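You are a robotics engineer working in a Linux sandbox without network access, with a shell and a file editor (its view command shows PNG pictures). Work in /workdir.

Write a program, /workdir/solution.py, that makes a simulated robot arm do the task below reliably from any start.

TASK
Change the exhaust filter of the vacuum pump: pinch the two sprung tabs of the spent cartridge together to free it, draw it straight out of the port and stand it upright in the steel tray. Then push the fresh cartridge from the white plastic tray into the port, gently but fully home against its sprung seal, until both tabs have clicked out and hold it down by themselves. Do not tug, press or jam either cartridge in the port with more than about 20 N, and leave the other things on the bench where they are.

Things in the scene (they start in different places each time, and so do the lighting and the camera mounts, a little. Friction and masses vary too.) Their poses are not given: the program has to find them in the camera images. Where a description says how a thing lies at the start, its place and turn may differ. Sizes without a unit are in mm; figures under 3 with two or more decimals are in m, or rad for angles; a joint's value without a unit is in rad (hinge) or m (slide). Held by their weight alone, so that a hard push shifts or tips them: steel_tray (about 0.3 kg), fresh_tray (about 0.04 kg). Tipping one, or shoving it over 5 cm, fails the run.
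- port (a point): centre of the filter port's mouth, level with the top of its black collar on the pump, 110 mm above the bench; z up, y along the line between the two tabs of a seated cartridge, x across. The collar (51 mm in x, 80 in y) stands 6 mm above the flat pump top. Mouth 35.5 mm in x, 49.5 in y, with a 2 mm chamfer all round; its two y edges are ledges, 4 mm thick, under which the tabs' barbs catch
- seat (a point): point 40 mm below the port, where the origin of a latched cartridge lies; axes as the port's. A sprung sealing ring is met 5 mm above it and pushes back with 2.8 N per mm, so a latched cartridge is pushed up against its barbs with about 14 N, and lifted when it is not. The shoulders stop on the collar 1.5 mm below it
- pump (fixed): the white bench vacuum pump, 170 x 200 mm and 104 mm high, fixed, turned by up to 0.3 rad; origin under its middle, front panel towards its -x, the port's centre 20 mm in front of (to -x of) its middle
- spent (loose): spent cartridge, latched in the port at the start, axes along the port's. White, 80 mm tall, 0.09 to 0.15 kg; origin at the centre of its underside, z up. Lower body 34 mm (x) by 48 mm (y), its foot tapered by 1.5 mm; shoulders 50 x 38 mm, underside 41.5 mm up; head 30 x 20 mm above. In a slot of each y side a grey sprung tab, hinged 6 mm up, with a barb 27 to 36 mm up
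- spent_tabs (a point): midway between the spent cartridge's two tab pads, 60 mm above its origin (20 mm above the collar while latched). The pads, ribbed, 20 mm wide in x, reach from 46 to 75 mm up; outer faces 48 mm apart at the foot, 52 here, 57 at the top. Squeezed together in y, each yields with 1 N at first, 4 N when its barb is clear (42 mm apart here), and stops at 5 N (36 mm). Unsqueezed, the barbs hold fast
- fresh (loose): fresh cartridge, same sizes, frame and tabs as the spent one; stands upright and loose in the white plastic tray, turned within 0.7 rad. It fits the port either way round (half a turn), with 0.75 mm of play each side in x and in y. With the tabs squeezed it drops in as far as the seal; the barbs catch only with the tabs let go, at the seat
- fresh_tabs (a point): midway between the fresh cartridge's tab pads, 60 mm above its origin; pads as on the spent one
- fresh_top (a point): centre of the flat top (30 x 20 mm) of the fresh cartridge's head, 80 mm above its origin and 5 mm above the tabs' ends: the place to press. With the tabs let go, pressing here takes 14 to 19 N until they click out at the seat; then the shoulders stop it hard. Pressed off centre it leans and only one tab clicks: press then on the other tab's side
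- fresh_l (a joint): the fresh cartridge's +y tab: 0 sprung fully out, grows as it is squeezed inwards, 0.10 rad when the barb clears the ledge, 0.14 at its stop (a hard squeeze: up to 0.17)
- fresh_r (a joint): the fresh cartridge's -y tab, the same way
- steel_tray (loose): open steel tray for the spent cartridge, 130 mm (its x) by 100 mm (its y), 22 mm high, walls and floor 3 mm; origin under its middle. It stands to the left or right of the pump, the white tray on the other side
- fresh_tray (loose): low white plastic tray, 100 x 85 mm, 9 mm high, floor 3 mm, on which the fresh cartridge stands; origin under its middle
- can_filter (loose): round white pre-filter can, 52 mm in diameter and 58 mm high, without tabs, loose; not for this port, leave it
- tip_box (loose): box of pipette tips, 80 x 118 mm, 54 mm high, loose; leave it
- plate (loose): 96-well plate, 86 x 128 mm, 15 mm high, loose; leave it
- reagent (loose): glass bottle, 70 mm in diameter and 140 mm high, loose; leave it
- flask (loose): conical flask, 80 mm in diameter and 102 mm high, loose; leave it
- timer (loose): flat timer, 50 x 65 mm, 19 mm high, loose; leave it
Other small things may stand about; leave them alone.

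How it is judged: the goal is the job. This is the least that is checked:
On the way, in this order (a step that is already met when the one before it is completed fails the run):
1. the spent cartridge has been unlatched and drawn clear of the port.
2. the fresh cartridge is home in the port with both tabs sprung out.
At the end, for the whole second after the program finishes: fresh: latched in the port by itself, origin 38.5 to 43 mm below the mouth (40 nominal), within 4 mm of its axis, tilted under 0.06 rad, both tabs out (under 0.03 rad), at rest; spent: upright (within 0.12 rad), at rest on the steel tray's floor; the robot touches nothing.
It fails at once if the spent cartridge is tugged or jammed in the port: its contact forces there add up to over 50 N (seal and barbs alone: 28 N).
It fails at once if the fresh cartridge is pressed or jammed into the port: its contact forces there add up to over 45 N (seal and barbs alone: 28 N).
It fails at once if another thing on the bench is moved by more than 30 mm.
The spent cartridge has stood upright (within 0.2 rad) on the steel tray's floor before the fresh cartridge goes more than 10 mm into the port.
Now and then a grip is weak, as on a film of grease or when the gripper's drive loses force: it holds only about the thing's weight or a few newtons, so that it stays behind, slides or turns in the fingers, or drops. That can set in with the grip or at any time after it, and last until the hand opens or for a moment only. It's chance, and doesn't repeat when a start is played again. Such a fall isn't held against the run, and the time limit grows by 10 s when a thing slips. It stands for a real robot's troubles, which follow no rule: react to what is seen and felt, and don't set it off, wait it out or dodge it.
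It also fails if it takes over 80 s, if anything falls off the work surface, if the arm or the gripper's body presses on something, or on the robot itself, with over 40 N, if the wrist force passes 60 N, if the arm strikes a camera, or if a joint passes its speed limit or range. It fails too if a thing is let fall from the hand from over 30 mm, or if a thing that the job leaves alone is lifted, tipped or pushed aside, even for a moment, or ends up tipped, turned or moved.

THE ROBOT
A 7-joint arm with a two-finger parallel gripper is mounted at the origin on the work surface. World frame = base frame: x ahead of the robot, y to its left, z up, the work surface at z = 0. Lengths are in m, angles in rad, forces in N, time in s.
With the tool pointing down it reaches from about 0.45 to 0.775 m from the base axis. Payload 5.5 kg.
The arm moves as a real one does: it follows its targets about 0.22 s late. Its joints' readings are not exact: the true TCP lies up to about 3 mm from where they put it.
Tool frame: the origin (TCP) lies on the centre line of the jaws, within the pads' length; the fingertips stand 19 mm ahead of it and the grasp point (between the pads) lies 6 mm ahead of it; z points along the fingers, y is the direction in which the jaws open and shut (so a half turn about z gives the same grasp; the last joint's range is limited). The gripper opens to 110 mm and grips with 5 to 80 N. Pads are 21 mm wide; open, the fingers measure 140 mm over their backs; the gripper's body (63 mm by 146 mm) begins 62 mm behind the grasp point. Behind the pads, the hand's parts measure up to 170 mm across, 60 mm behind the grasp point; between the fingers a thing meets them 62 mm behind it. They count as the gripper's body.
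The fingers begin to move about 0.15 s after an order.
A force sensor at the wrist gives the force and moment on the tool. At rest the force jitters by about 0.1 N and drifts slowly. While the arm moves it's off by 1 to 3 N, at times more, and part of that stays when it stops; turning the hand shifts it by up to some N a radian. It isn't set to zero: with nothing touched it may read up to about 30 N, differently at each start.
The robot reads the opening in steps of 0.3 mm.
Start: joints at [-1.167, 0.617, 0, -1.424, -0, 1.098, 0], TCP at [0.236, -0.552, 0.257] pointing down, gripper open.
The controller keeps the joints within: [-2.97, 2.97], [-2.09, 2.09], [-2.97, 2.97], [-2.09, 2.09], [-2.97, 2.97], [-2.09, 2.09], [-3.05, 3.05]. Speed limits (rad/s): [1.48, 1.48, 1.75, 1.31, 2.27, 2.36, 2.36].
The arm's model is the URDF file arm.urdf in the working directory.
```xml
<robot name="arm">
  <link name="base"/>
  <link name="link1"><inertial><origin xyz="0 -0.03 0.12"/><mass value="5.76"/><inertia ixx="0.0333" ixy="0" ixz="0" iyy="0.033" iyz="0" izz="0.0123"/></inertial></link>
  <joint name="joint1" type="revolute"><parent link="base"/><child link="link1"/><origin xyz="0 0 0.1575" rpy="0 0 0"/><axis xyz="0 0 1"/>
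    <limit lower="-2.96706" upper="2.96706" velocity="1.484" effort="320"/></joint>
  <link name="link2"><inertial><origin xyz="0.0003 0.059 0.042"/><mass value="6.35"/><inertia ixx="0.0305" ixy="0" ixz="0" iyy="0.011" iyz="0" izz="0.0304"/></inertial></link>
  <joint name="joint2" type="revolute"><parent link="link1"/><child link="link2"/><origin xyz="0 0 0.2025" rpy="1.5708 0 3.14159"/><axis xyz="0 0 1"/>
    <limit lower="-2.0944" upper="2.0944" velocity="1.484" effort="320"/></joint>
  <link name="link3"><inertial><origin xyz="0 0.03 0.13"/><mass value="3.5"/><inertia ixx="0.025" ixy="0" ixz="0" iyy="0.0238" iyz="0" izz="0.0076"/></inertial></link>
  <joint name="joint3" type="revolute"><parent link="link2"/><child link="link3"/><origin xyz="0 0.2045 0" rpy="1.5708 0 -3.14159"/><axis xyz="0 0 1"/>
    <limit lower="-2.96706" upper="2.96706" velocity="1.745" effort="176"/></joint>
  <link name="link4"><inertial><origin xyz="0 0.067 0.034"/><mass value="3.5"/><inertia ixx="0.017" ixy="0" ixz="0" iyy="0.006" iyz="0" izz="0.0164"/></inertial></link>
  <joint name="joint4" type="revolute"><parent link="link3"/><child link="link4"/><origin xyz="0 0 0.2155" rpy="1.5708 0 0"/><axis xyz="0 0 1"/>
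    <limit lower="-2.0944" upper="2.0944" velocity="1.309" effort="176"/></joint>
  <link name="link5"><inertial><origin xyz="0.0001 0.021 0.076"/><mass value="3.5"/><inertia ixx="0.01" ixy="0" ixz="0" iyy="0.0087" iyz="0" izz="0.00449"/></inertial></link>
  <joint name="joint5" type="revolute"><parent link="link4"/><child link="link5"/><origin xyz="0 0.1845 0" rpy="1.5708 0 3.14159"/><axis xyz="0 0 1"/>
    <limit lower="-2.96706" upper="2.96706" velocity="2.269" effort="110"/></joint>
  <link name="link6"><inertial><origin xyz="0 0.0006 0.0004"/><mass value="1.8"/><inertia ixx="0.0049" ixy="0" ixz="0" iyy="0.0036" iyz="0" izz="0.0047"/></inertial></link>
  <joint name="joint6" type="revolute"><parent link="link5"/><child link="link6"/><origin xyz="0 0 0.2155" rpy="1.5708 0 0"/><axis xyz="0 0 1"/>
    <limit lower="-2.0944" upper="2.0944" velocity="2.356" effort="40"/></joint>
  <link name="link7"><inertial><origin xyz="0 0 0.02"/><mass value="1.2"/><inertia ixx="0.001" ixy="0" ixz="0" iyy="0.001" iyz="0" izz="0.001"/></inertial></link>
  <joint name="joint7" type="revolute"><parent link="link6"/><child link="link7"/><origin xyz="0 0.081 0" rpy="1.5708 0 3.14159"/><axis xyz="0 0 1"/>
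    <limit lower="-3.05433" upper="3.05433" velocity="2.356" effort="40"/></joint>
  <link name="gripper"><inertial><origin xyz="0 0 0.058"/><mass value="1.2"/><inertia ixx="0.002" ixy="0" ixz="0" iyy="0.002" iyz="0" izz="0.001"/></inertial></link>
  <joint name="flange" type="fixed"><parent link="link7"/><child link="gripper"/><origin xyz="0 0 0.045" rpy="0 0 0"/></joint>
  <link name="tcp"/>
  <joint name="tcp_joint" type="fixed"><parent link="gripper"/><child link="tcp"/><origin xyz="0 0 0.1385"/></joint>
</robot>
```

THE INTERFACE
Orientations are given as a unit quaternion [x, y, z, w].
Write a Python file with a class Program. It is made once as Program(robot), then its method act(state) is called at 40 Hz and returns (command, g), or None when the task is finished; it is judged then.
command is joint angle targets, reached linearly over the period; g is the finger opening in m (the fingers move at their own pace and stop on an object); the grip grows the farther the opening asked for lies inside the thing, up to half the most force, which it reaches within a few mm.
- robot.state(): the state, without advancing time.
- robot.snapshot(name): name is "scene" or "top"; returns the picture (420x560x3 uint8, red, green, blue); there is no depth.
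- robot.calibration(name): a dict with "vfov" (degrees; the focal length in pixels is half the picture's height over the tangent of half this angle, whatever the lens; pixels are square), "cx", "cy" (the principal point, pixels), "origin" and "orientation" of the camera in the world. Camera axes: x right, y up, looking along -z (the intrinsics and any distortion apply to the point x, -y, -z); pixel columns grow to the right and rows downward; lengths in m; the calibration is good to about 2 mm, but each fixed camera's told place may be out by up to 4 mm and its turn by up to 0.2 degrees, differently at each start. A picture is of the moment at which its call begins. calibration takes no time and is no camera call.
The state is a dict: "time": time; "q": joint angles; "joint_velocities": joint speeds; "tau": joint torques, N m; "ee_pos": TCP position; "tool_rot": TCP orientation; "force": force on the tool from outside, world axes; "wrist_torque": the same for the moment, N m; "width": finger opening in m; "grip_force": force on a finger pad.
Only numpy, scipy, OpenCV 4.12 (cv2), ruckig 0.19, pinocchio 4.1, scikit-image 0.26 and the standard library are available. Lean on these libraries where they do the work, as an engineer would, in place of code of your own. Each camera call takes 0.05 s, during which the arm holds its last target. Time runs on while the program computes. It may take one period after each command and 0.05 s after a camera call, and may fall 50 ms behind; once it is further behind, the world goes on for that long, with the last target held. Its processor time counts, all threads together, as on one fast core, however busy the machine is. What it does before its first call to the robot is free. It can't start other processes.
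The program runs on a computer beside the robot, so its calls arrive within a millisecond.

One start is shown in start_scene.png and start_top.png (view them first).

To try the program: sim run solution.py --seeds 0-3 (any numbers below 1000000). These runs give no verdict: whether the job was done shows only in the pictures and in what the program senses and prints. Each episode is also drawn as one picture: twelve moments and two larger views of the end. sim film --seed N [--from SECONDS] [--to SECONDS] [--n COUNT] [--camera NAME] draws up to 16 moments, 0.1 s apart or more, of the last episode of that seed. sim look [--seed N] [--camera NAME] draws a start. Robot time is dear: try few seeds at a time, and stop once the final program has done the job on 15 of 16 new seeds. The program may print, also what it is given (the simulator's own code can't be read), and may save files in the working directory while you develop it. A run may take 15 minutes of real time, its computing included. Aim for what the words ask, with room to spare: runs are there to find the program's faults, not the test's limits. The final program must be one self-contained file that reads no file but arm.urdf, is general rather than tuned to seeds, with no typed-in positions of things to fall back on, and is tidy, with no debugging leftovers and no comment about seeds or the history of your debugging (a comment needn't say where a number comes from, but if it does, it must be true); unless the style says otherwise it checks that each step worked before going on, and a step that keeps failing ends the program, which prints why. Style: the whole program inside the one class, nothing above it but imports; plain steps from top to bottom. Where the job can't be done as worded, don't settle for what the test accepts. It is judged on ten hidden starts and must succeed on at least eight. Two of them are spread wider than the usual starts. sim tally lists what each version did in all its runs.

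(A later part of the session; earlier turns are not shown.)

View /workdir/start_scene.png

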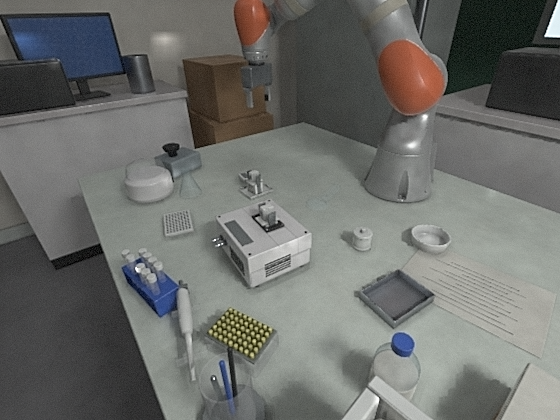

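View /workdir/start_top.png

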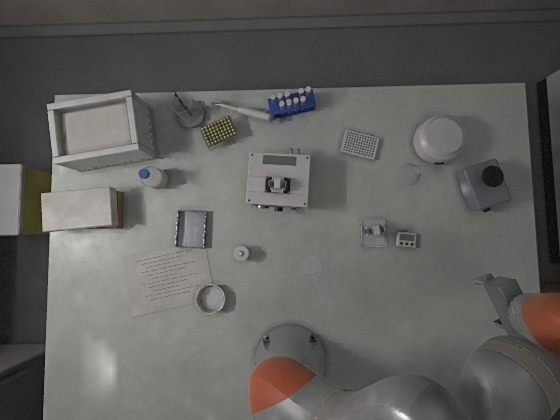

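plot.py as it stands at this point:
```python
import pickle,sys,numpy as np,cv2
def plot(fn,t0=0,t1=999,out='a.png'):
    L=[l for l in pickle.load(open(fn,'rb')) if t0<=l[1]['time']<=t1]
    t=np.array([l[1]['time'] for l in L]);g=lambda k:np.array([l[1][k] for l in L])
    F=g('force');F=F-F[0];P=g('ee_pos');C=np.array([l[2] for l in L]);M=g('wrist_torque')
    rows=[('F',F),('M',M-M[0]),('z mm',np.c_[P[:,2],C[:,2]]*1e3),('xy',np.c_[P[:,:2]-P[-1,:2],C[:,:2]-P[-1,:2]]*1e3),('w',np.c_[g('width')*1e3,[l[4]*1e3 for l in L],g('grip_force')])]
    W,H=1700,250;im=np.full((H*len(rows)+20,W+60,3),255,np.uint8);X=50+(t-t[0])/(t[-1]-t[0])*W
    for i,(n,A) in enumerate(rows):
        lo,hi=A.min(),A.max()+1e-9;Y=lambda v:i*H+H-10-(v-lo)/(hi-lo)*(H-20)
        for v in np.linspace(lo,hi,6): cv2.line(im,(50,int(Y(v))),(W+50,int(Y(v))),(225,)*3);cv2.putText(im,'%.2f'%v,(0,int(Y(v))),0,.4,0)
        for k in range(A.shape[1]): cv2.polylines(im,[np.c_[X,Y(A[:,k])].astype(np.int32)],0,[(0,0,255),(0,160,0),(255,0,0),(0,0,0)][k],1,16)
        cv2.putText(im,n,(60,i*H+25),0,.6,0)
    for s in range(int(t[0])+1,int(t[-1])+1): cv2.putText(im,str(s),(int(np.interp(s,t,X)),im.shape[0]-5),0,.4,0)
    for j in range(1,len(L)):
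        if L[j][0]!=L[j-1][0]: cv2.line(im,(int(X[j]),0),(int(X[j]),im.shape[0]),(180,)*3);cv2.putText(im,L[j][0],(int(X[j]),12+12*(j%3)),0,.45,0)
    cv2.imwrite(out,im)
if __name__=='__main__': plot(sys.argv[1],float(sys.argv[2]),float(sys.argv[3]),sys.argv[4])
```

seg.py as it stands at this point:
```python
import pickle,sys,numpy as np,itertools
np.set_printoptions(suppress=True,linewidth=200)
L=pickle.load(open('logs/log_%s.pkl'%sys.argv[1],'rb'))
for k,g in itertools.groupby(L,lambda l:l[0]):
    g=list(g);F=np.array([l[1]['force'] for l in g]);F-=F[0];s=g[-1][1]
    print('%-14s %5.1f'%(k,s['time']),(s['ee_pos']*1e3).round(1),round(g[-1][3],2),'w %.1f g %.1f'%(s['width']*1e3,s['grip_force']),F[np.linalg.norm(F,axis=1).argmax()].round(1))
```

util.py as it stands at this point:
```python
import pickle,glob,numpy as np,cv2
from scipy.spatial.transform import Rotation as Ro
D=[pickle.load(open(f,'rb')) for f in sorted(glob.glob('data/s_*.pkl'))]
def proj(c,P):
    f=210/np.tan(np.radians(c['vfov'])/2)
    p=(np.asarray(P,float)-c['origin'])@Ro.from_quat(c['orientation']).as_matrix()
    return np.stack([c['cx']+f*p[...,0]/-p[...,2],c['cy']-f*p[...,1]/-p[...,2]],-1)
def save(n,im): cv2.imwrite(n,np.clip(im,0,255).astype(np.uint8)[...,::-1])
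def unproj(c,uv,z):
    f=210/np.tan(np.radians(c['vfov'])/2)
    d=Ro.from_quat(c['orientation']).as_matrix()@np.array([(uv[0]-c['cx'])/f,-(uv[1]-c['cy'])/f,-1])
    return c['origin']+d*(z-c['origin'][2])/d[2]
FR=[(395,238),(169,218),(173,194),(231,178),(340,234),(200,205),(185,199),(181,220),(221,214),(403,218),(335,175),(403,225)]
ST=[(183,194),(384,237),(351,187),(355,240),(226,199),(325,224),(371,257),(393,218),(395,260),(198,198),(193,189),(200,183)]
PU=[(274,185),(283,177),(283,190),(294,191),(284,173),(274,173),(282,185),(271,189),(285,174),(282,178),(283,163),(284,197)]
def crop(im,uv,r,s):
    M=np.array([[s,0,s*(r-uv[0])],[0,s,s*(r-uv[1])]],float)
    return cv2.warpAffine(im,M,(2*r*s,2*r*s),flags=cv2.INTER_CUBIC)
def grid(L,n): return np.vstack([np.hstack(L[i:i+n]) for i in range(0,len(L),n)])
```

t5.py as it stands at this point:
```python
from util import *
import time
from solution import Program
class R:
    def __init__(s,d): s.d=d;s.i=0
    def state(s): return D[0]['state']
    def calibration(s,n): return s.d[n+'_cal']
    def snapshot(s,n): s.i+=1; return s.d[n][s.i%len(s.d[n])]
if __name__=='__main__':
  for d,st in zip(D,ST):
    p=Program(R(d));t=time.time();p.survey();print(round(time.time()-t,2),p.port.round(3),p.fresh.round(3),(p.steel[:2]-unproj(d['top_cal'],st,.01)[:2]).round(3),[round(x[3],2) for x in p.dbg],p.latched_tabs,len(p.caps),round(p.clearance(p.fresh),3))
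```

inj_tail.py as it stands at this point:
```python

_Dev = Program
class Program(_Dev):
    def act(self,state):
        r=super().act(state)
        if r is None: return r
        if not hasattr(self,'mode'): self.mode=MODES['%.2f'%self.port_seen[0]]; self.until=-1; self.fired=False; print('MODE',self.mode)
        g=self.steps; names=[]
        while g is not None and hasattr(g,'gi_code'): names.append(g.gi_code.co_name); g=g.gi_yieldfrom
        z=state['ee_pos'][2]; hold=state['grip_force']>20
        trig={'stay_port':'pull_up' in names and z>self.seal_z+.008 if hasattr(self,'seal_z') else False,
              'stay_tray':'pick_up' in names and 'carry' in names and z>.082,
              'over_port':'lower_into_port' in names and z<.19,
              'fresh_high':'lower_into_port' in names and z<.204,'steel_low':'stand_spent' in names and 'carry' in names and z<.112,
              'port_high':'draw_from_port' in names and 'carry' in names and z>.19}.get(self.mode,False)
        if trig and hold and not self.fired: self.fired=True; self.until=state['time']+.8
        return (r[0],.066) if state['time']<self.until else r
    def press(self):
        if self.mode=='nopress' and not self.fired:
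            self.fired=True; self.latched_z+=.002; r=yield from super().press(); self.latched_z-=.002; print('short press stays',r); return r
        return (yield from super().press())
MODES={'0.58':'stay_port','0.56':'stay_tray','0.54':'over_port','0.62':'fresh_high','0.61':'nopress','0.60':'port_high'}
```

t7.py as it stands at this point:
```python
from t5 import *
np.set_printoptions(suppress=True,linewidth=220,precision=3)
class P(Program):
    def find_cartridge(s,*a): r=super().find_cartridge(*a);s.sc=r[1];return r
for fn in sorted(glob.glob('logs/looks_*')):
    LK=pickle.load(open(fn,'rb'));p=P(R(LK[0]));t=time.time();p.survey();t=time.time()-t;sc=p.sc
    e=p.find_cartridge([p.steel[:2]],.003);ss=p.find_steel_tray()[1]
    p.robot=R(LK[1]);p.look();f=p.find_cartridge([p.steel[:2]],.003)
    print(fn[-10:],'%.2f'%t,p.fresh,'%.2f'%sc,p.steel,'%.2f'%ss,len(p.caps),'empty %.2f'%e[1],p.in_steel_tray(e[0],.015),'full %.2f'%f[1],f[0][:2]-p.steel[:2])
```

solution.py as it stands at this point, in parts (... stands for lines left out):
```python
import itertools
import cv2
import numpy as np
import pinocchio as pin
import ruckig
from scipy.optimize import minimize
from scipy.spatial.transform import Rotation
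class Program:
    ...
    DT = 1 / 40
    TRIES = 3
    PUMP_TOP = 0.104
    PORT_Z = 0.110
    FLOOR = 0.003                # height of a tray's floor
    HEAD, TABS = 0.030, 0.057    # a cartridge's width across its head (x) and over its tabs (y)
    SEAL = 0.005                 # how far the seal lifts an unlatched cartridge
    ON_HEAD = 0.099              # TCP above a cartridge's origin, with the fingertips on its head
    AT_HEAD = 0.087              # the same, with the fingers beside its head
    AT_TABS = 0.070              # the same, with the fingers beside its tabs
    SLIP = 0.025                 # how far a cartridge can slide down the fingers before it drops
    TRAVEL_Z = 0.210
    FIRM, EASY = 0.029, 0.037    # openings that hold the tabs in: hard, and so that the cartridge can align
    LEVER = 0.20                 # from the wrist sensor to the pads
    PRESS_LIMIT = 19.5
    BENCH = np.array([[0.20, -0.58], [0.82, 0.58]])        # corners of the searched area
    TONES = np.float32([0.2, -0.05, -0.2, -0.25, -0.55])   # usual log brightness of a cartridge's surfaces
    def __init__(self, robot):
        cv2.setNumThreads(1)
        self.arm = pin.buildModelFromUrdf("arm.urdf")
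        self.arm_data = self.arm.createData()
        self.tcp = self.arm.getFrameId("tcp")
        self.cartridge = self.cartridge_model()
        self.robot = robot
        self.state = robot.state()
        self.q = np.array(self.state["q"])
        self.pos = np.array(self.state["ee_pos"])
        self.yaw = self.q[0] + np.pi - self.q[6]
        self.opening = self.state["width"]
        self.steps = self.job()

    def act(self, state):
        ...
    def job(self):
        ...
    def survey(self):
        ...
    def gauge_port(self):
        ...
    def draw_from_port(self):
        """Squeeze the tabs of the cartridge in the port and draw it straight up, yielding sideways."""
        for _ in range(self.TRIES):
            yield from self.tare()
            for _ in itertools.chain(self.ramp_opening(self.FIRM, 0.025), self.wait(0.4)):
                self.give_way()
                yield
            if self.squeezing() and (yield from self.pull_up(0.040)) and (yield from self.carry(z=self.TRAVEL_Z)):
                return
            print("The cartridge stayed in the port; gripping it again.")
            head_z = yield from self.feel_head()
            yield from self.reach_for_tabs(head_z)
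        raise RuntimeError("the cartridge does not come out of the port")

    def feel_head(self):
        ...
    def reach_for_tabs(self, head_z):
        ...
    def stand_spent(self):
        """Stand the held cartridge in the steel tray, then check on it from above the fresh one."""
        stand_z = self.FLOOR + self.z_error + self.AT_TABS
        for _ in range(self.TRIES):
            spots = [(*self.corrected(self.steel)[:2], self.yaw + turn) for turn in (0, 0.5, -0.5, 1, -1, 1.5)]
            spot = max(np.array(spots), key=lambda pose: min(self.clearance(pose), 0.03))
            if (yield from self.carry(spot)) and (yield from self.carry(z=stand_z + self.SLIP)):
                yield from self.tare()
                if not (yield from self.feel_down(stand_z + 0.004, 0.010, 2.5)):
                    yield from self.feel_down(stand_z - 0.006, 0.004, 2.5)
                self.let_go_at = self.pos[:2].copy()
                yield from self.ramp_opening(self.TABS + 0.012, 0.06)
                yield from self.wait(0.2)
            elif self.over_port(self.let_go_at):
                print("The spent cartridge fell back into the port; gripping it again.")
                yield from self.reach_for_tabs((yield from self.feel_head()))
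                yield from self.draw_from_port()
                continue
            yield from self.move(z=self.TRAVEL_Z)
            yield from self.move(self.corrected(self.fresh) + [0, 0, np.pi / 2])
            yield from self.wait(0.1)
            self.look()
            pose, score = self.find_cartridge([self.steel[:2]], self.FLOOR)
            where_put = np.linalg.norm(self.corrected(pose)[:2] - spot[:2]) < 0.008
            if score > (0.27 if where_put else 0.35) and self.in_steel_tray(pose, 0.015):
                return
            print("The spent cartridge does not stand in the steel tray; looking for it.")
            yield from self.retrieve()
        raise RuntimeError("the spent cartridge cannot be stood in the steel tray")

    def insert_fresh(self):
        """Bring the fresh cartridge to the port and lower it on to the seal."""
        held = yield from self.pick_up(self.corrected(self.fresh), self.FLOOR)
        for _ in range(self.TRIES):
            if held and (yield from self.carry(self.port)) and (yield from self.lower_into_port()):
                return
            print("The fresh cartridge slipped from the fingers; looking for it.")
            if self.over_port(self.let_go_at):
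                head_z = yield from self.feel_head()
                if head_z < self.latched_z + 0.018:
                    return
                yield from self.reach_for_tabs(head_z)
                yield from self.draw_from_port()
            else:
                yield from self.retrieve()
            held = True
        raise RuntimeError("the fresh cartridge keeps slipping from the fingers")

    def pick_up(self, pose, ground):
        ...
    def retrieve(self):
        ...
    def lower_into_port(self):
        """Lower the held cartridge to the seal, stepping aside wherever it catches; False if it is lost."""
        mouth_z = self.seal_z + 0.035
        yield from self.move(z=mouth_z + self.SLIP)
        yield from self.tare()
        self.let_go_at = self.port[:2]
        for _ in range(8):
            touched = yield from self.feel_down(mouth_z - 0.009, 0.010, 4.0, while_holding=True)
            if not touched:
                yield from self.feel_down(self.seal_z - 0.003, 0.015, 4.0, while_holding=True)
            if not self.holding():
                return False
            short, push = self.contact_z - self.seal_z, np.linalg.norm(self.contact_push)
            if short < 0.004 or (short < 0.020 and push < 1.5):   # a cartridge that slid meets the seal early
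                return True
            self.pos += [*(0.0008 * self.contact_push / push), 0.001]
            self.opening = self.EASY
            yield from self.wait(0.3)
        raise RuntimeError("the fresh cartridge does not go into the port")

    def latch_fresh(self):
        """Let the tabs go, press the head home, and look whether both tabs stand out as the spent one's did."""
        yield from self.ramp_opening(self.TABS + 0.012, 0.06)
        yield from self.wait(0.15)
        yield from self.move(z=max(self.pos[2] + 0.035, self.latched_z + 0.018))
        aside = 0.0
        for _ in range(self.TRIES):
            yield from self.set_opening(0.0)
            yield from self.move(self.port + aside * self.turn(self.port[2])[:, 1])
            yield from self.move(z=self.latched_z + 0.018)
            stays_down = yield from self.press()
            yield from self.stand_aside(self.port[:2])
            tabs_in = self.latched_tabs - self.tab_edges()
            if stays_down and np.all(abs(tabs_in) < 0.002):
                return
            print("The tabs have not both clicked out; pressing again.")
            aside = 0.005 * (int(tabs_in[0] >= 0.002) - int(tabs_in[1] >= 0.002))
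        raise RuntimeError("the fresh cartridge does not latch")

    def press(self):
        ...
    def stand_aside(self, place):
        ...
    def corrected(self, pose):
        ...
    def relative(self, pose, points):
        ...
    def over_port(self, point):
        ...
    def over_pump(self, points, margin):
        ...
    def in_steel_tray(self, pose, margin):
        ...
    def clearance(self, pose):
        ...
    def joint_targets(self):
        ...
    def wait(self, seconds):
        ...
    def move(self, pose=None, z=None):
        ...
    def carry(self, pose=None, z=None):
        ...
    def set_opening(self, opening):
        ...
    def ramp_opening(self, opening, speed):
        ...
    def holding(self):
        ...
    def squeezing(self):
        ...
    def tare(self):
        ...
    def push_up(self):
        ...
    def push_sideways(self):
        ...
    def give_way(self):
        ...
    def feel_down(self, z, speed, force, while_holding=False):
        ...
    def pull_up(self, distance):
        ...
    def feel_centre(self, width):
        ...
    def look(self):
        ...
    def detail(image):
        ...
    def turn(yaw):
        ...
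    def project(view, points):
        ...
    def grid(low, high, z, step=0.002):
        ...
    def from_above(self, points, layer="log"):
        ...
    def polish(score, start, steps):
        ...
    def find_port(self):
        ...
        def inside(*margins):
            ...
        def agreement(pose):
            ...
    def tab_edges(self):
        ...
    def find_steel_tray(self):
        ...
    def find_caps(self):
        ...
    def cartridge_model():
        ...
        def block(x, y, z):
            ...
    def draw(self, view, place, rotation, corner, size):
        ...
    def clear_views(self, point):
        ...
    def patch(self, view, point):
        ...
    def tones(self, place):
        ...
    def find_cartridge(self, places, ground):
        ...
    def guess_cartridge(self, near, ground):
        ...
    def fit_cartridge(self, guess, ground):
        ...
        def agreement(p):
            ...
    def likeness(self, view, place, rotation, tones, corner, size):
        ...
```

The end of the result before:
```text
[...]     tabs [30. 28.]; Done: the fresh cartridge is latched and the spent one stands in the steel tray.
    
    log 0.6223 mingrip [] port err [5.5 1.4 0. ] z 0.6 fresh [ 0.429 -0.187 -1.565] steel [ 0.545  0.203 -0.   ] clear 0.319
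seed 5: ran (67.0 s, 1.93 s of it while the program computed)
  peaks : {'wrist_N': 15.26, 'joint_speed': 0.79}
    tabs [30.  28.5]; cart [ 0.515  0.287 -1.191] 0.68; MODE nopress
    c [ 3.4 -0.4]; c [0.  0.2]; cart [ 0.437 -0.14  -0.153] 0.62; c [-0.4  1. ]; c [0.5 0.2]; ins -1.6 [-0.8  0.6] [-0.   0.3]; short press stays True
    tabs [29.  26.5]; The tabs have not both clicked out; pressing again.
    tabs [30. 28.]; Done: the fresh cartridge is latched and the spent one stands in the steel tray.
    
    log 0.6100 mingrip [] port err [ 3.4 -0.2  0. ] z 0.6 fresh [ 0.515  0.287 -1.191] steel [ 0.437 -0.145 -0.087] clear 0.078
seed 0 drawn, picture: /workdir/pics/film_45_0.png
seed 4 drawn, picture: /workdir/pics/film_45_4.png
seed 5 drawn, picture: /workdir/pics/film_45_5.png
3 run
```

```bash
cd /workdir; python - <<'E'
s=open('solution.py').read()
def rep(a,b,n=1):
    global s
    assert s.count(a)==n,a
    s=s.replace(a,b)
rep('np.all(abs(tabs_in) < 0.002)','tabs_in.sum() < 0.0018')
rep('0.005 * (int(tabs_in[0] >= 0.002) - int(tabs_in[1] >= 0.002))','0.004 * np.sign(tabs_in[0] - tabs_in[1])')
rep('''            self.pos += [*(0.0008 * self.contact_push / push), 0.001]
''','''            # The chamfer pushes towards the mouth. Flat on the collar, only the foot's moment is felt, pointing away.
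            step = 0.0008 if push > 1.2 else -0.002
            self.pos += [*(step * self.contact_push / push), 0.001]
''')
rep('''            print("The cartridge stayed in the port; gripping it again.")
            head_z = yield from self.feel_head()
            yield from self.reach_for_tabs(head_z)
''','''            print("The cartridge stayed in the port; gripping it again.")
            yield from self.reach_for_tabs((yield from self.feel_head()))
''')
rep('''        self.steps = self.job()
''','''        self.let_go_at = self.pos[:2].copy()   # where a cartridge last left the fingers
        self.steps = self.job()
''')
open('solution.py','w').write(s)
open('inj_tail.py','w').write('''
_Dev = Program
class Program(_Dev):
    def lower_into_port(self):
        o={'0.60':[.006,0,0],'0.58':[0,-.005,0],'0.56':[-.003,.003,0]}['%.2f'%self.port_seen[0]]; print('OFFSET',o)
        yield from self.move(self.port+self.turn(self.port[2])@o)
        return (yield from super().lower_into_port())
''')
E
python plot.py logs/log_0.6100.pkl 49 66 a.png
cat solution.py dev_tail.py inj_tail.py > inj.py; sim run inj.py --seeds 0-2 | grep -v -e printed | sed 's/(forces.*limit)//'
```

View /workdir/a.png

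```text
seed 0: ran (53.48 s, 1.8 s of it while the program computed)
  peaks : {'wrist_N': 12.54, 'joint_speed': 0.8}
    tabs [30.  28.5]; cart [ 0.479  0.376 -0.112] 0.51; c [-1.2  0.4]; c [-0.4 -1.4]; cart [ 0.411 -0.327 -0.405] 0.37; c [-0.9  0.1]; c [0.2 1.9]; OFFSET [0.006, 0, 0]
    ins 35.1 [-1.3  0.2] [ 5.7 -1.7]; ins 35.2 [-0.9  0.1] [ 5.  -1.6]; ins 35.3 [-1.5 -0.2] [ 6.9 -1.8]; ins 35.2 [-0.9  0. ] [ 6.1 -1.9]; ins 35.1 [-1.5 -0. ] [ 8.1 -2. ]; ins 34.9 [-0.9 -0. ] [ 7.3 -2. ]; ins 34.8 [-1.2  0. ] [ 9.3 -2. ]; ins 34.6 [-1.  0.] [11.3 -2. ]; Stopped: the fresh cartridge does not go into the port.
    
    log 0.5991 mingrip [] port err [-1.6 -1.   0. ] z 0.6 fresh [ 0.479  0.376 -0.112] steel [ 0.41  -0.337 -0.349] clear 0.126
seed 1: ran (61.55 s, 1.62 s of it while the program computed)
  peaks : {'wrist_N': 15.55, 'joint_speed': 0.8}
    tabs [28.5 29. ]; cart [ 0.405 -0.377  0.018] 0.71; c [3.5 1. ]; c [ 2.1 -7.6]; cart [0.566 0.343 0.275] 0.58; c [-1.7 -0. ]; c [ 0.1 -3.6]; OFFSET [0, -0.005, 0]
    ins 32.7 [-1.2  3.8] [ 1.3 -4.8]; ins 32.2 [-0.5  2. ] [ 1.1 -4. ]; ins 30.8 [0.2 3.3] [ 0.9 -3.2]; ins 27.3 [-0.4  3.9] [ 0.9 -2.3]; ins -0.9 [-0.9  0.9] [ 0.8 -1. ]; tabs [29. 29.]; Done: the fresh cartridge is latched and the spent one stands in the steel tray.
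    
    log 0.5792 mingrip [] port err [ 5.5 -6.6  0. ] z 0.6 fresh [ 0.405 -0.377  0.018] steel [ 0.566  0.344 -0.   ] clear 0.44
seed 2: ran (60.27 s, 1.64 s of it while the program computed)
  peaks : {'wrist_N': 15.1, 'joint_speed': 0.8}
    tabs [30. 28.]; cart [ 0.562  0.369 -0.129] 0.53; c [-2.8  0.7]; c [-0.3 -1. ]; cart [ 0.59  -0.237 -0.271] 0.67; c [-0.  0.]; c [0.1 0.6]; OFFSET [-0.003, 0.003, 0]
    ins 33.3 [ 2.9 -0.7] [-2.2  3.6]; ins 27.5 [-0.1 -5.2] [-1.3  3.2]; ins -1.7 [ 0.4 -1.2] [-1.1  1.7]; tabs [30.  28.5]; Done: the fresh cartridge is latched and the spent one stands in the steel tray.
    
    log 0.5628 mingrip [] port err [-3.1 -0.3  0. ] z 0.6 fresh [ 0.562  0.369 -0.129] steel [ 0.59  -0.241 -0.175] clear 0.043
seed 0 drawn, picture: /workdir/pics/film_48_0.png
seed 1 drawn, picture: /workdir/pics/film_48_1.png
seed 2 drawn, picture: /workdir/pics/film_48_2.png
3 run
```

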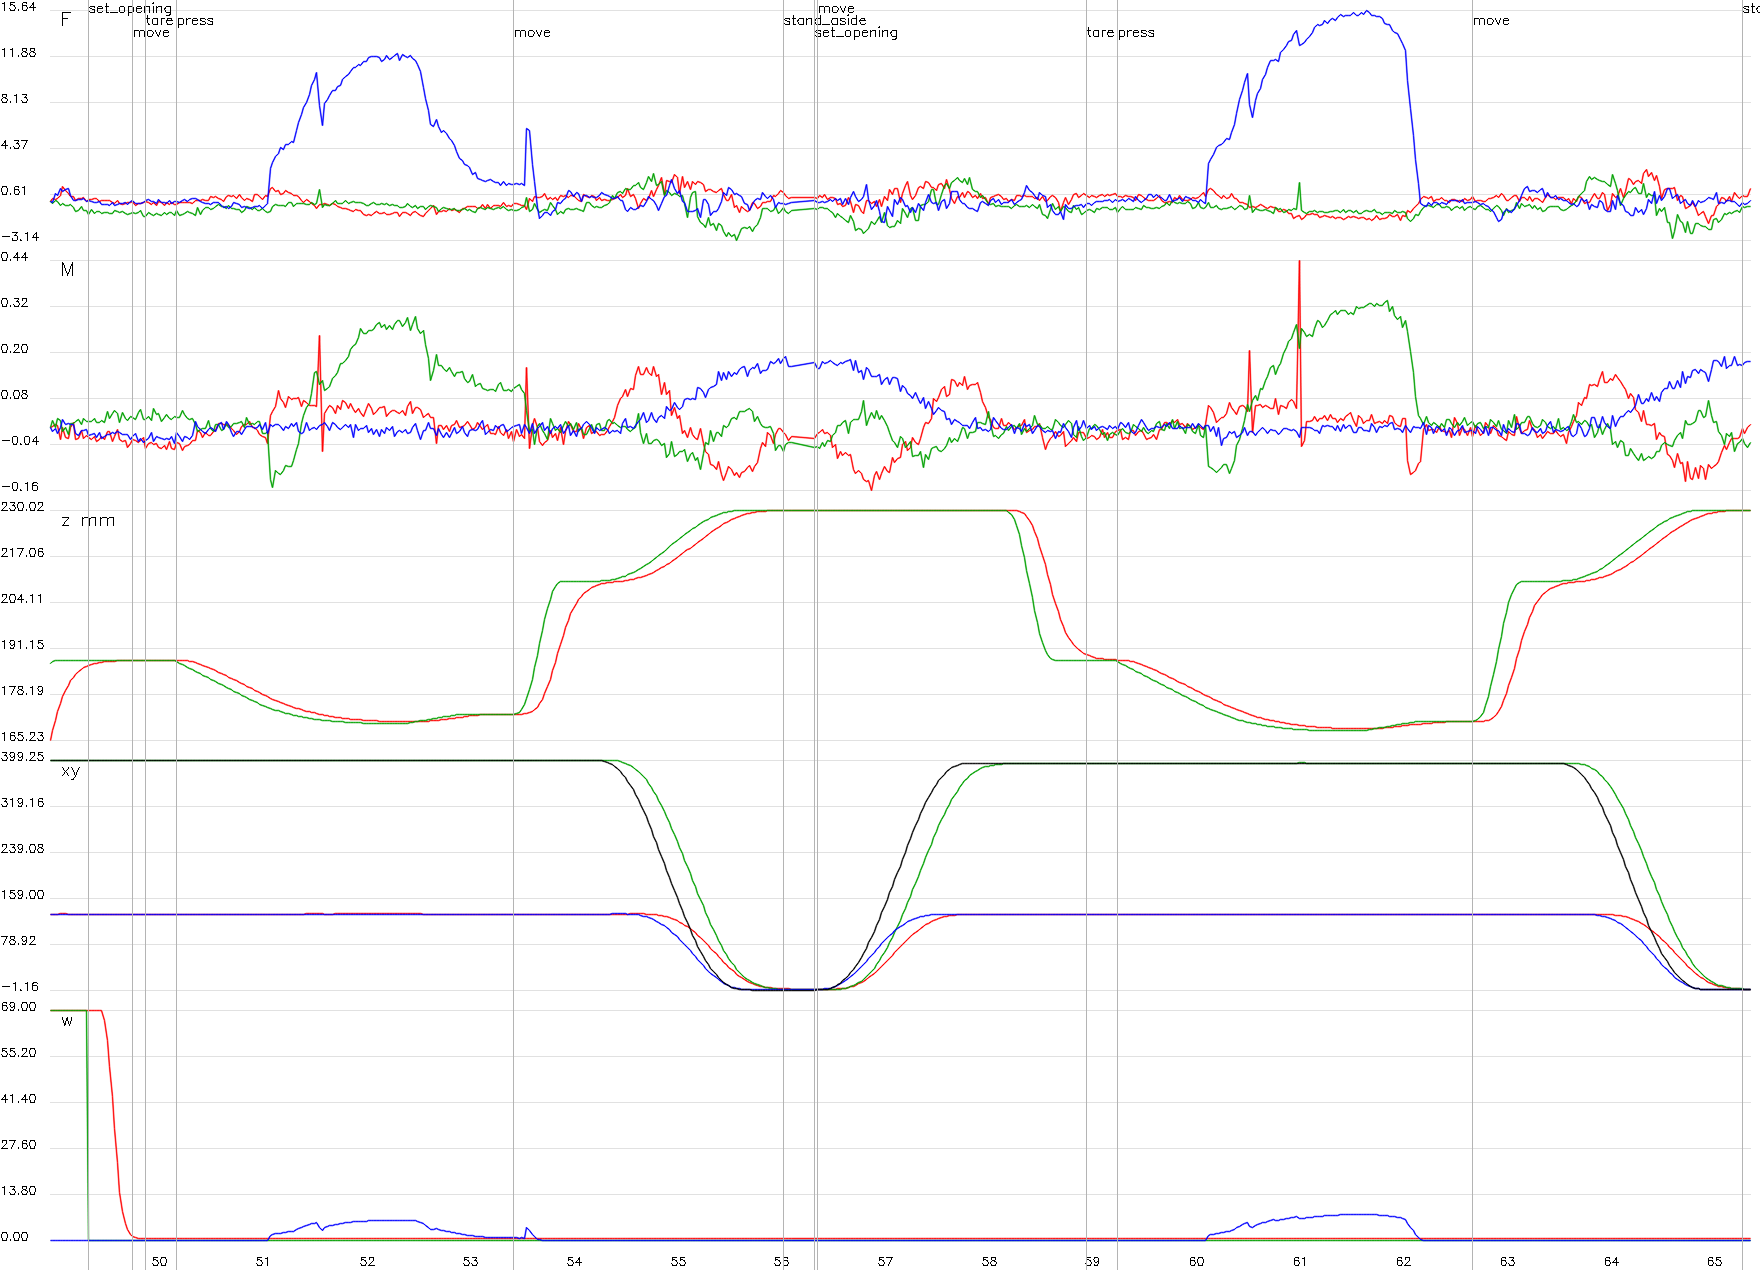

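```bash
cd /workdir; python - <<'E'
s=open('solution.py').read()
def rep(a,b,n=1):
    global s
    assert s.count(a)==n,a
    s=s.replace(a,b)
rep('''            # The chamfer pushes towards the mouth. Flat on the collar, only the foot's moment is felt, pointing away.
            step = 0.0008 if push > 1.2 else -0.002
            self.pos += [*(step * self.contact_push / push), 0.001]
            self.opening = self.EASY
''','''            if push > 1.8:   # the chamfer pushes towards the mouth
                self.pos += [*(0.001 * self.contact_push / push), 0.001]
                self.opening = self.EASY
            else:            # flat on the collar: it has swung in the fingers, which it can only do along x
                yield from self.move(z=self.contact_z + 0.003)
                yield from self.move(self.port + next(swings) * self.turn(self.port[2])[:, 0])
''')
rep('''        for _ in range(8):
            touched''','''        swings = itertools.cycle((0.005, -0.005, 0.010, -0.010))
        for _ in range(10):
            touched''')
open('solution.py','w').write(s)
open('inj_tail.py','w').write('''
_Dev = Program
class Program(_Dev):
    def lower_into_port(self):
        o=self.turn(self.port[2])@[.007,0,0]; self.port+=o
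        yield from self.move(self.port)
        r=yield from super().lower_into_port()
        self.port-=o
        return r
''')
E
python seg.py 0.5991 | sed -n 16,28p; python -c "
from util import *
L=pickle.load(open('logs/looks_0.5991.pkl','rb'))[1]
save('a.png',np.hstack([crop(L[n][0]*1.2,proj(L[n+'_cal'],[.41,-.337,.045]),35,8) for n in('top','scene')]))"
cat solution.py dev_tail.py inj_tail.py > inj.py; sim run inj.py --seeds 0 | grep -v -e printed | sed 's/(forces.*limit)//'
```

View /workdir/a.png

```text
pull_up         18.3 [597.4  -8.3 178.8] 2.85 w 32.1 g 39.8 [ 0.2 -0.2 -2.2]
carry           21.8 [ 408.4 -338.   100.5] 2.85 w 32.1 g 39.8 [ 1.4  3.2 -0.7]
tare            22.1 [ 408.4 -338.    98.7] 2.85 w 32.1 g 39.8 [-0.2  0.4  0.4]
feel_down       25.3 [ 408.5 -338.    73.8] 2.85 w 32.1 g 39.9 [-0.9  1.  10.4]
ramp_opening    26.0 [ 408.4 -338.    73.9] 2.85 w 58.5 g 0.2 [ 1.1 -1.2 -6.1]
stand_spent     26.2 [ 408.4 -338.    73.9] 2.85 w 68.3 g 0.0 [-0.2 -0.2 -0.3]
move            30.0 [478.5 373.9 210. ] 4.6 w 69.0 g 0.0 [-2.1 -3.  -0.5]
stand_spent     30.1 [478.  374.8 210. ] 4.6 w 69.0 g 0.0 [ 0.  -0.3 -0.1]
move            31.6 [477.6 375.4  92.3] 4.6 w 60.2 g 0.0 [-0.2  0.1  2.3]
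ramp_opening    32.1 [477.6 375.4  90.6] 4.6 w 38.2 g 0.0 [ 0.7  0.2 -0.1]
pick_up         32.5 [477.6 375.4  90.6] 4.6 w 29.7 g 40.0 [ 0.3  0.  -0.3]
ramp_opening    32.7 [477.6 375.4  90.6] 4.6 w 31.8 g 0.1 [-0.1  0.1 -0.3]
tare            33.0 [477.7 375.4  90.6] 4.6 w 38.9 g 0.0 [-0.5 -0.1 -0. ]
seed 0: ran (63.48 s, 2.02 s of it while the program computed)
  peaks : {'wrist_N': 16.27, 'joint_speed': 0.8}
    tabs [30.  28.5]; cart [ 0.479  0.376 -0.112] 0.51; c [-1.2  0.4]; c [-0.4 -1.4]; cart [ 0.414 -0.328 -0.349] 0.36; c [-0.9  0.1]; c [0.2 1.9]; ins 35.1 [-1.7  0.2] [0. 0.]; ins 35.2 [-1.4 -0. ] [ 4.8 -1.4]; ins -0.9 [-1.8  0.8] [-5.8  1.8]; tabs [29.5 28.5]; Done: the fresh cartridge is latched and the spent one stands in the steel tray.
    
    log 0.5991 mingrip [] port err [-1.6 -1.   0. ] z 0.6 fresh [ 0.479  0.376 -0.112] steel [ 0.41  -0.337 -0.349] clear 0.126
seed 0 drawn, picture: /workdir/pics/film_49_0.png
1 run
```

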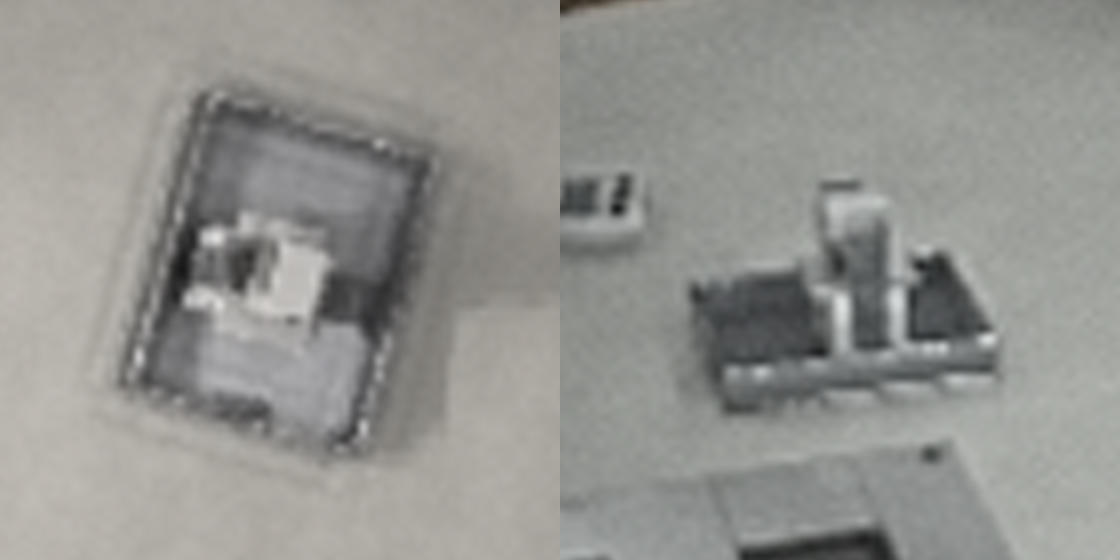

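```bash
cd /workdir; cat > t9.py <<'E'
from t5 import *
for fn in sorted(glob.glob('logs/looks_*')):
    LK=pickle.load(open(fn,'rb'));p=Program(R(LK[0]));p.survey();g=(*p.steel[:2],p.port[2])
    e=p.fit_cartridge(g,.003)[1];p.robot=R(LK[1]);p.look();p.pos=np.array([*p.fresh[:2],.21]);print('%.2f/%.2f'%(e,p.fit_cartridge(g,.003)[1]),end=' ')
E
python t9.py
python - <<'E'
s=open('solution.py').read()
def rep(a,b,n=1):
    global s
    assert s.count(a)==n,a
    s=s.replace(a,b)
rep('''            pose, score = self.find_cartridge([self.steel[:2]], self.FLOOR)
            where_put = np.linalg.norm(self.corrected(pose)[:2] - spot[:2]) < 0.008
            if score > (0.27 if where_put else 0.35) and self.in_steel_tray(pose, 0.015):
                return
''','''            if self.stands_in_steel_tray(spot[2]):
                return
''')
rep('''    def insert_fresh(self):''','''    def stands_in_steel_tray(self, yaw):
        """Whether the last look shows an upright cartridge in the tray's middle at this yaw, or clearly elsewhere in it."""
        if self.fit_cartridge((*self.steel[:2], yaw), self.FLOOR)[1] > 0.27:
            return True
        pose, score = self.find_cartridge([self.steel[:2]], self.FLOOR)
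        return score > 0.38 and self.in_steel_tray(pose, 0.015)

    def insert_fresh(self):''')
open('solution.py','w').write(s)
E
sed -n 1,330p solution.py; awk 'length>120' solution.py
```

```text
0.22/0.60 0.18/0.68 0.20/0.67 0.08/0.53 0.20/0.59 0.26/0.58 0.17/0.50 0.24/0.64 0.13/0.45 0.20/0.53 0.12/0.41 0.15/0.66 0.24/0.62 0.22/0.47 0.30/0.70 0.28/0.61 0.15/0.56 0.25/0.56 import itertools

import cv2
import numpy as np
import pinocchio as pin
import ruckig
from scipy.optimize import minimize
from scipy.spatial.transform import Rotation


class Program:
    """Changes the pump's exhaust filter.

    The cameras give every pose to within some millimetres; touch then finds the port more exactly.
    Each step is a generator that sets the hand's target and yields once per control period.
    A pose is (x, y, yaw). The hand points down, and at a cartridge's yaw its jaws face the tabs.
    """

    DT = 1 / 40
    TRIES = 3

    PUMP_TOP = 0.104
    PORT_Z = 0.110
    FLOOR = 0.003                # height of a tray's floor
    HEAD, TABS = 0.030, 0.057    # a cartridge's width across its head (x) and over its tabs (y)
    SEAL = 0.005                 # how far the seal lifts an unlatched cartridge

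    ON_HEAD = 0.099              # TCP above a cartridge's origin, with the fingertips on its head
    AT_HEAD = 0.087              # the same, with the fingers beside its head
    AT_TABS = 0.070              # the same, with the fingers beside its tabs
    SLIP = 0.025                 # how far a cartridge can slide down the fingers before it drops
    TRAVEL_Z = 0.210
    FIRM, EASY = 0.029, 0.037    # openings that hold the tabs in: hard, and so that the cartridge can align
    LEVER = 0.20                 # from the wrist sensor to the pads
    PRESS_LIMIT = 19.5

    BENCH = np.array([[0.20, -0.58], [0.82, 0.58]])        # corners of the searched area
    TONES = np.float32([0.2, -0.05, -0.2, -0.25, -0.55])   # usual log brightness of a cartridge's surfaces

    def __init__(self, robot):
        cv2.setNumThreads(1)
        self.arm = pin.buildModelFromUrdf("arm.urdf")
        self.arm_data = self.arm.createData()
        self.tcp = self.arm.getFrameId("tcp")
        self.cartridge = self.cartridge_model()
        self.robot = robot
        self.state = robot.state()
        self.q = np.array(self.state["q"])
        self.pos = np.array(self.state["ee_pos"])
        self.yaw = self.q[0] + np.pi - self.q[6]
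        self.opening = self.state["width"]
        self.let_go_at = self.pos[:2].copy()   # where a cartridge last left the fingers
        self.steps = self.job()

    def act(self, state):
        self.state = state
        try:
            next(self.steps)
        except StopIteration:
            return None
        except RuntimeError as reason:
            print(f"Stopped: {reason}.")
            return None
        return self.joint_targets(), self.opening

    # ------------------------------------------------------------------ the job

    def job(self):
        self.survey()
        yield from self.gauge_port()
        yield from self.draw_from_port()
        yield from self.stand_spent()
        yield from self.insert_fresh()
        yield from self.latch_fresh()
        print("Done: the fresh cartridge is latched and the spent one stands in the steel tray.")

    def survey(self):
        """Find the port, the steel tray, the fresh cartridge on the pump's other side, and the bottle's cap."""
        self.look()
        self.port_seen, score = self.find_port()
        if score < 0.6:
            raise RuntimeError("the pump's port is not to be seen")
        self.port = self.port_seen.copy()
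        self.latched_tabs = self.tab_edges()
        self.steel, score = self.find_steel_tray()
        if score < 0.25:
            raise RuntimeError("the steel tray is not to be seen")
        side = np.sign(self.port[1] - self.steel[1])
        places = self.grid((0.25, 0.12), (0.75, 0.52), 0.0, 0.1).reshape(-1, 3)[:, :2] * [1, side] + [0, self.port[1]]
        self.fresh, score = self.find_cartridge(places, self.FLOOR)
        if score < 0.3:
            raise RuntimeError("the fresh cartridge is not to be seen")
        self.caps = self.find_caps()

    def gauge_port(self):
        """Feel the latched cartridge for the port's true height, x and y; ends with the fingers beside its tabs."""
        self.opening = 0.0
        nominal = self.PORT_Z - 0.040 + self.ON_HEAD
        yield from self.move(self.port + [0, 0, np.pi / 2], self.TRAVEL_Z - 0.015)
        yield from self.move(z=nominal + 0.005)
        yield from self.tare()
        if not (yield from self.feel_down(nominal - 0.006, 0.005, 2.0)):
            raise RuntimeError("there is no cartridge where the port was seen")
        self.latched_z = self.contact_z
        self.z_error = self.latched_z - nominal
        self.seal_z = self.latched_z - self.ON_HEAD + self.AT_TABS + self.SEAL
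        yield from self.move(z=self.latched_z + 0.004)
        yield from self.set_opening(self.HEAD + 0.024)
        yield from self.move(z=self.latched_z - self.ON_HEAD + self.AT_HEAD)
        self.port[:2] += yield from self.feel_centre(self.HEAD)
        self.opening = self.TABS + 0.024
        yield from self.move(z=self.latched_z + 0.005)
        yield from self.move(self.port)
        yield from self.move(z=self.seal_z)
        self.port[:2] += yield from self.feel_centre(self.TABS)
        yield from self.move(self.port)

    def draw_from_port(self):
        """Squeeze the tabs of the cartridge in the port and draw it straight up, yielding sideways."""
        for _ in range(self.TRIES):
            yield from self.tare()
            for _ in itertools.chain(self.ramp_opening(self.FIRM, 0.025), self.wait(0.4)):
                self.give_way()
                yield
            if self.squeezing() and (yield from self.pull_up(0.040)) and (yield from self.carry(z=self.TRAVEL_Z)):
                return
            print("The cartridge stayed in the port; gripping it again.")
            yield from self.reach_for_tabs((yield from self.feel_head()))
        raise RuntimeError("the cartridge does not come out of the port")

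    def feel_head(self):
        """Let go and feel how high the cartridge in the port stands."""
        yield from self.set_opening(self.TABS + 0.016)
        yield from self.move(z=np.clip(self.pos[2] + 0.015, self.latched_z + 0.020, self.TRAVEL_Z + 0.005))
        yield from self.set_opening(0.0)
        yield from self.move(self.port)
        yield from self.tare()
        if not (yield from self.feel_down(self.latched_z - 0.003, 0.012, 2.0)):
            raise RuntimeError("the cartridge is neither in the hand nor in the port")
        return self.contact_z

    def reach_for_tabs(self, head_z):
        """Put the open fingers beside the tabs of the cartridge in the port, allowing for the seal's lift."""
        yield from self.move(z=head_z + 0.004)
        yield from self.set_opening(self.TABS + 0.024)
        yield from self.tare()
        if (yield from self.feel_down(max(head_z - self.ON_HEAD + self.AT_TABS, self.seal_z) + 0.002, 0.012, 3.0)):
            yield from self.move(z=self.contact_z + 0.002)   # it stands askew: grip as low as there is room

    def stand_spent(self):
        """Stand the held cartridge in the steel tray, then check on it from above the fresh one."""
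        stand_z = self.FLOOR + self.z_error + self.AT_TABS
        for _ in range(self.TRIES):
            spots = [(*self.corrected(self.steel)[:2], self.yaw + turn) for turn in (0, 0.5, -0.5, 1, -1, 1.5)]
            spot = max(np.array(spots), key=lambda pose: min(self.clearance(pose), 0.03))
            if (yield from self.carry(spot)) and (yield from self.carry(z=stand_z + self.SLIP)):
                yield from self.tare()
                if not (yield from self.feel_down(stand_z + 0.004, 0.010, 2.5)):
                    yield from self.feel_down(stand_z - 0.006, 0.004, 2.5)
                self.let_go_at = self.pos[:2].copy()
                yield from self.ramp_opening(self.TABS + 0.012, 0.06)
                yield from self.wait(0.2)
            elif self.over_port(self.let_go_at):
                print("The spent cartridge fell back into the port; gripping it again.")
                yield from self.reach_for_tabs((yield from self.feel_head()))
                yield from self.draw_from_port()
                continue
            yield from self.move(z=self.TRAVEL_Z)
            yield from self.move(self.corrected(self.fresh) + [0, 0, np.pi / 2])
            yield from self.wait(0.1)
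            self.look()
            if self.stands_in_steel_tray(spot[2]):
                return
            print("The spent cartridge does not stand in the steel tray; looking for it.")
            yield from self.retrieve()
        raise RuntimeError("the spent cartridge cannot be stood in the steel tray")

    def stands_in_steel_tray(self, yaw):
        """Whether the last look shows an upright cartridge in the tray's middle at this yaw, or clearly elsewhere in it."""
        if self.fit_cartridge((*self.steel[:2], yaw), self.FLOOR)[1] > 0.27:
            return True
        pose, score = self.find_cartridge([self.steel[:2]], self.FLOOR)
        return score > 0.38 and self.in_steel_tray(pose, 0.015)

    def insert_fresh(self):
        """Bring the fresh cartridge to the port and lower it on to the seal."""
        held = yield from self.pick_up(self.corrected(self.fresh), self.FLOOR)
        for _ in range(self.TRIES):
            if held and (yield from self.carry(self.port)) and (yield from self.lower_into_port()):
                return
            print("The fresh cartridge slipped from the fingers; looking for it.")
            if self.over_port(self.let_go_at):
                head_z = yield from self.feel_head()
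                if head_z < self.latched_z + 0.018:
                    return
                yield from self.reach_for_tabs(head_z)
                yield from self.draw_from_port()
            else:
                yield from self.retrieve()
            held = True
        raise RuntimeError("the fresh cartridge keeps slipping from the fingers")

    def pick_up(self, pose, ground):
        """Lift a standing cartridge by its tabs, centred in the fingers; False if it stays behind.

        A finger that comes first only tips it, so it is squared by a pinch on its head and then felt from both sides."""
        pose, base = np.array(pose), ground + self.z_error
        self.opening = self.HEAD + 0.030
        yield from self.move(pose + [0, 0, np.pi / 2])
        yield from self.move(z=base + self.AT_HEAD)
        yield from self.ramp_opening(self.HEAD - 0.002, 0.06)
        yield from self.wait(0.3)
        self.let_go_at = pose[:2]
        if not self.holding():
            yield from self.set_opening(self.HEAD + 0.030)
            return False
        yield from self.ramp_opening(self.HEAD + 0.009, 0.04)
        pose[:2] += yield from self.feel_centre(self.HEAD)
        self.opening = self.TABS + 0.022
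        yield from self.move(z=base + self.ON_HEAD + 0.006)
        yield from self.move(pose)
        yield from self.move(z=base + self.AT_TABS + (0.014 if self.clearance(pose) < 0.010 else 0.0))
        pose[:2] += yield from self.feel_centre(self.TABS)
        yield from self.move(pose)
        yield from self.ramp_opening(0.041, 0.05)
        self.pos[2] += 0.002   # it hangs free and straight before the firm squeeze
        yield from self.wait(0.25)
        yield from self.ramp_opening(self.FIRM, 0.05)
        yield from self.wait(0.25)
        return self.squeezing() and (yield from self.carry(z=self.TRAVEL_Z))

    def retrieve(self):
        """Look for a cartridge where it left the fingers, and pick it up again."""
        for _ in range(self.TRIES):
            near = self.let_go_at
            if self.holding():
                yield from self.set_opening(self.TABS + 0.012)
            yield from self.stand_aside(near)
            grounds = [self.PUMP_TOP, self.FLOOR] if self.over_pump(near, 0.04) else [self.FLOOR]
            around = [near + 0.04 * np.array(step) for step in itertools.product((-1, 1), repeat=2)]
            pose, score, ground = max(((*self.find_cartridge(around, z), z) for z in grounds), key=lambda fit: fit[1])
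            if score < 0.35:
                raise RuntimeError("the cartridge has fallen over, or is not to be seen where it left the fingers")
            if (yield from self.pick_up(self.corrected(pose), ground)):
                return
        raise RuntimeError("the cartridge cannot be picked up again")

    def lower_into_port(self):
        """Lower the held cartridge to the seal, stepping aside wherever it catches; False if it is lost."""
        mouth_z = self.seal_z + 0.035
        yield from self.move(z=mouth_z + self.SLIP)
        yield from self.tare()
        self.let_go_at = self.port[:2]
        swings = itertools.cycle((0.005, -0.005, 0.010, -0.010))
        for _ in range(10):
            touched = yield from self.feel_down(mouth_z - 0.009, 0.010, 4.0, while_holding=True)
            if not touched:
                yield from self.feel_down(self.seal_z - 0.003, 0.015, 4.0, while_holding=True)
            if not self.holding():
                return False
            short, push = self.contact_z - self.seal_z, np.linalg.norm(self.contact_push)
            if short < 0.004 or (short < 0.020 and push < 1.5):   # a cartridge that slid meets the seal early
                return True
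            if push > 1.8:   # the chamfer pushes towards the mouth
                self.pos += [*(0.001 * self.contact_push / push), 0.001]
                self.opening = self.EASY
            else:            # flat on the collar: it has swung in the fingers, which it can only do along x
                yield from self.move(z=self.contact_z + 0.003)
                yield from self.move(self.port + next(swings) * self.turn(self.port[2])[:, 0])
            yield from self.wait(0.3)
        raise RuntimeError("the fresh cartridge does not go into the port")

    def latch_fresh(self):
        """Let the tabs go, press the head home, and look whether both tabs stand out as the spent one's did."""
        yield from self.ramp_opening(self.TABS + 0.012, 0.06)
        yield from self.wait(0.15)
        yield from self.move(z=max(self.pos[2] + 0.035, self.latched_z + 0.018))
        aside = 0.0
        for _ in range(self.TRIES):
            yield from self.set_opening(0.0)
            yield from self.move(self.port + aside * self.turn(self.port[2])[:, 1])
            yield from self.move(z=self.latched_z + 0.018)
            stays_down = yield from self.press()
            yield from self.stand_aside(self.port[:2])
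            tabs_in = self.latched_tabs - self.tab_edges()
            if stays_down and tabs_in.sum() < 0.0018:
                return
            print("The tabs have not both clicked out; pressing again.")
            aside = 0.004 * np.sign(tabs_in[0] - tabs_in[1])
        raise RuntimeError("the fresh cartridge does not latch")

    def press(self):
        """Press the head to just below its latched height, within the force limit; True if it then stays down."""
        yield from self.tare()
        for _ in range(round(5 / self.DT)):
            left, spare = self.state["ee_pos"][2] - (self.latched_z - 0.001), self.PRESS_LIMIT - self.push_up()
            if left < 0 or spare < 0.5:
                break
            self.pos[2] -= min(0.015, 0.0008 + 1.5 * left, 0.0008 * spare) * self.DT
            yield
        self.pos[2] += 0.0001
        yield from self.wait(0.3)
        while self.pos[2] < self.latched_z + 0.0008:
            self.pos[2] += 0.005 * self.DT
            yield
        yield from self.wait(0.5)
        return self.push_up() < 3.0

    def stand_aside(self, place):
        """Swing the arm out of the top camera's view of a place, and look."""
        yield from self.move(z=max(self.pos[2], self.TRAVEL_Z))
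        bearing = np.arctan2(place[1], place[0])
        bearing += 0.7 if bearing < -0.3 else -0.7
        swing = bearing - np.arctan2(self.pos[1], self.pos[0])
        yield from self.move((*(self.turn(swing) @ self.pos)[:2], self.yaw + swing), self.TRAVEL_Z + 0.02)
        yield from self.wait(0.1)
        self.look()

    # ------------------------------------------------------------------ where things are

    def corrected(self, pose):
        """A seen pose, with the error taken out that touch found at the port."""
        return pose + self.port - self.port_seen

    def relative(self, pose, points):
        """Level points in the frame of a pose."""
        return (points - pose[:2]) @ self.turn(pose[2])[:2, :2]

    def over_port(self, point):
        return np.linalg.norm(point - self.port[:2]) < 0.010
        """Whether the last look shows an upright cartridge in the tray's middle at this yaw, or clearly elsewhere in it."""
        A finger that comes first only tips it, so it is squared by a pinch on its head and then felt from both sides."""
        possible = self.over_pump(area[..., :2], 0.0) if ground == self.PUMP_TOP else ~self.over_pump(area[..., :2], 0.025)
```

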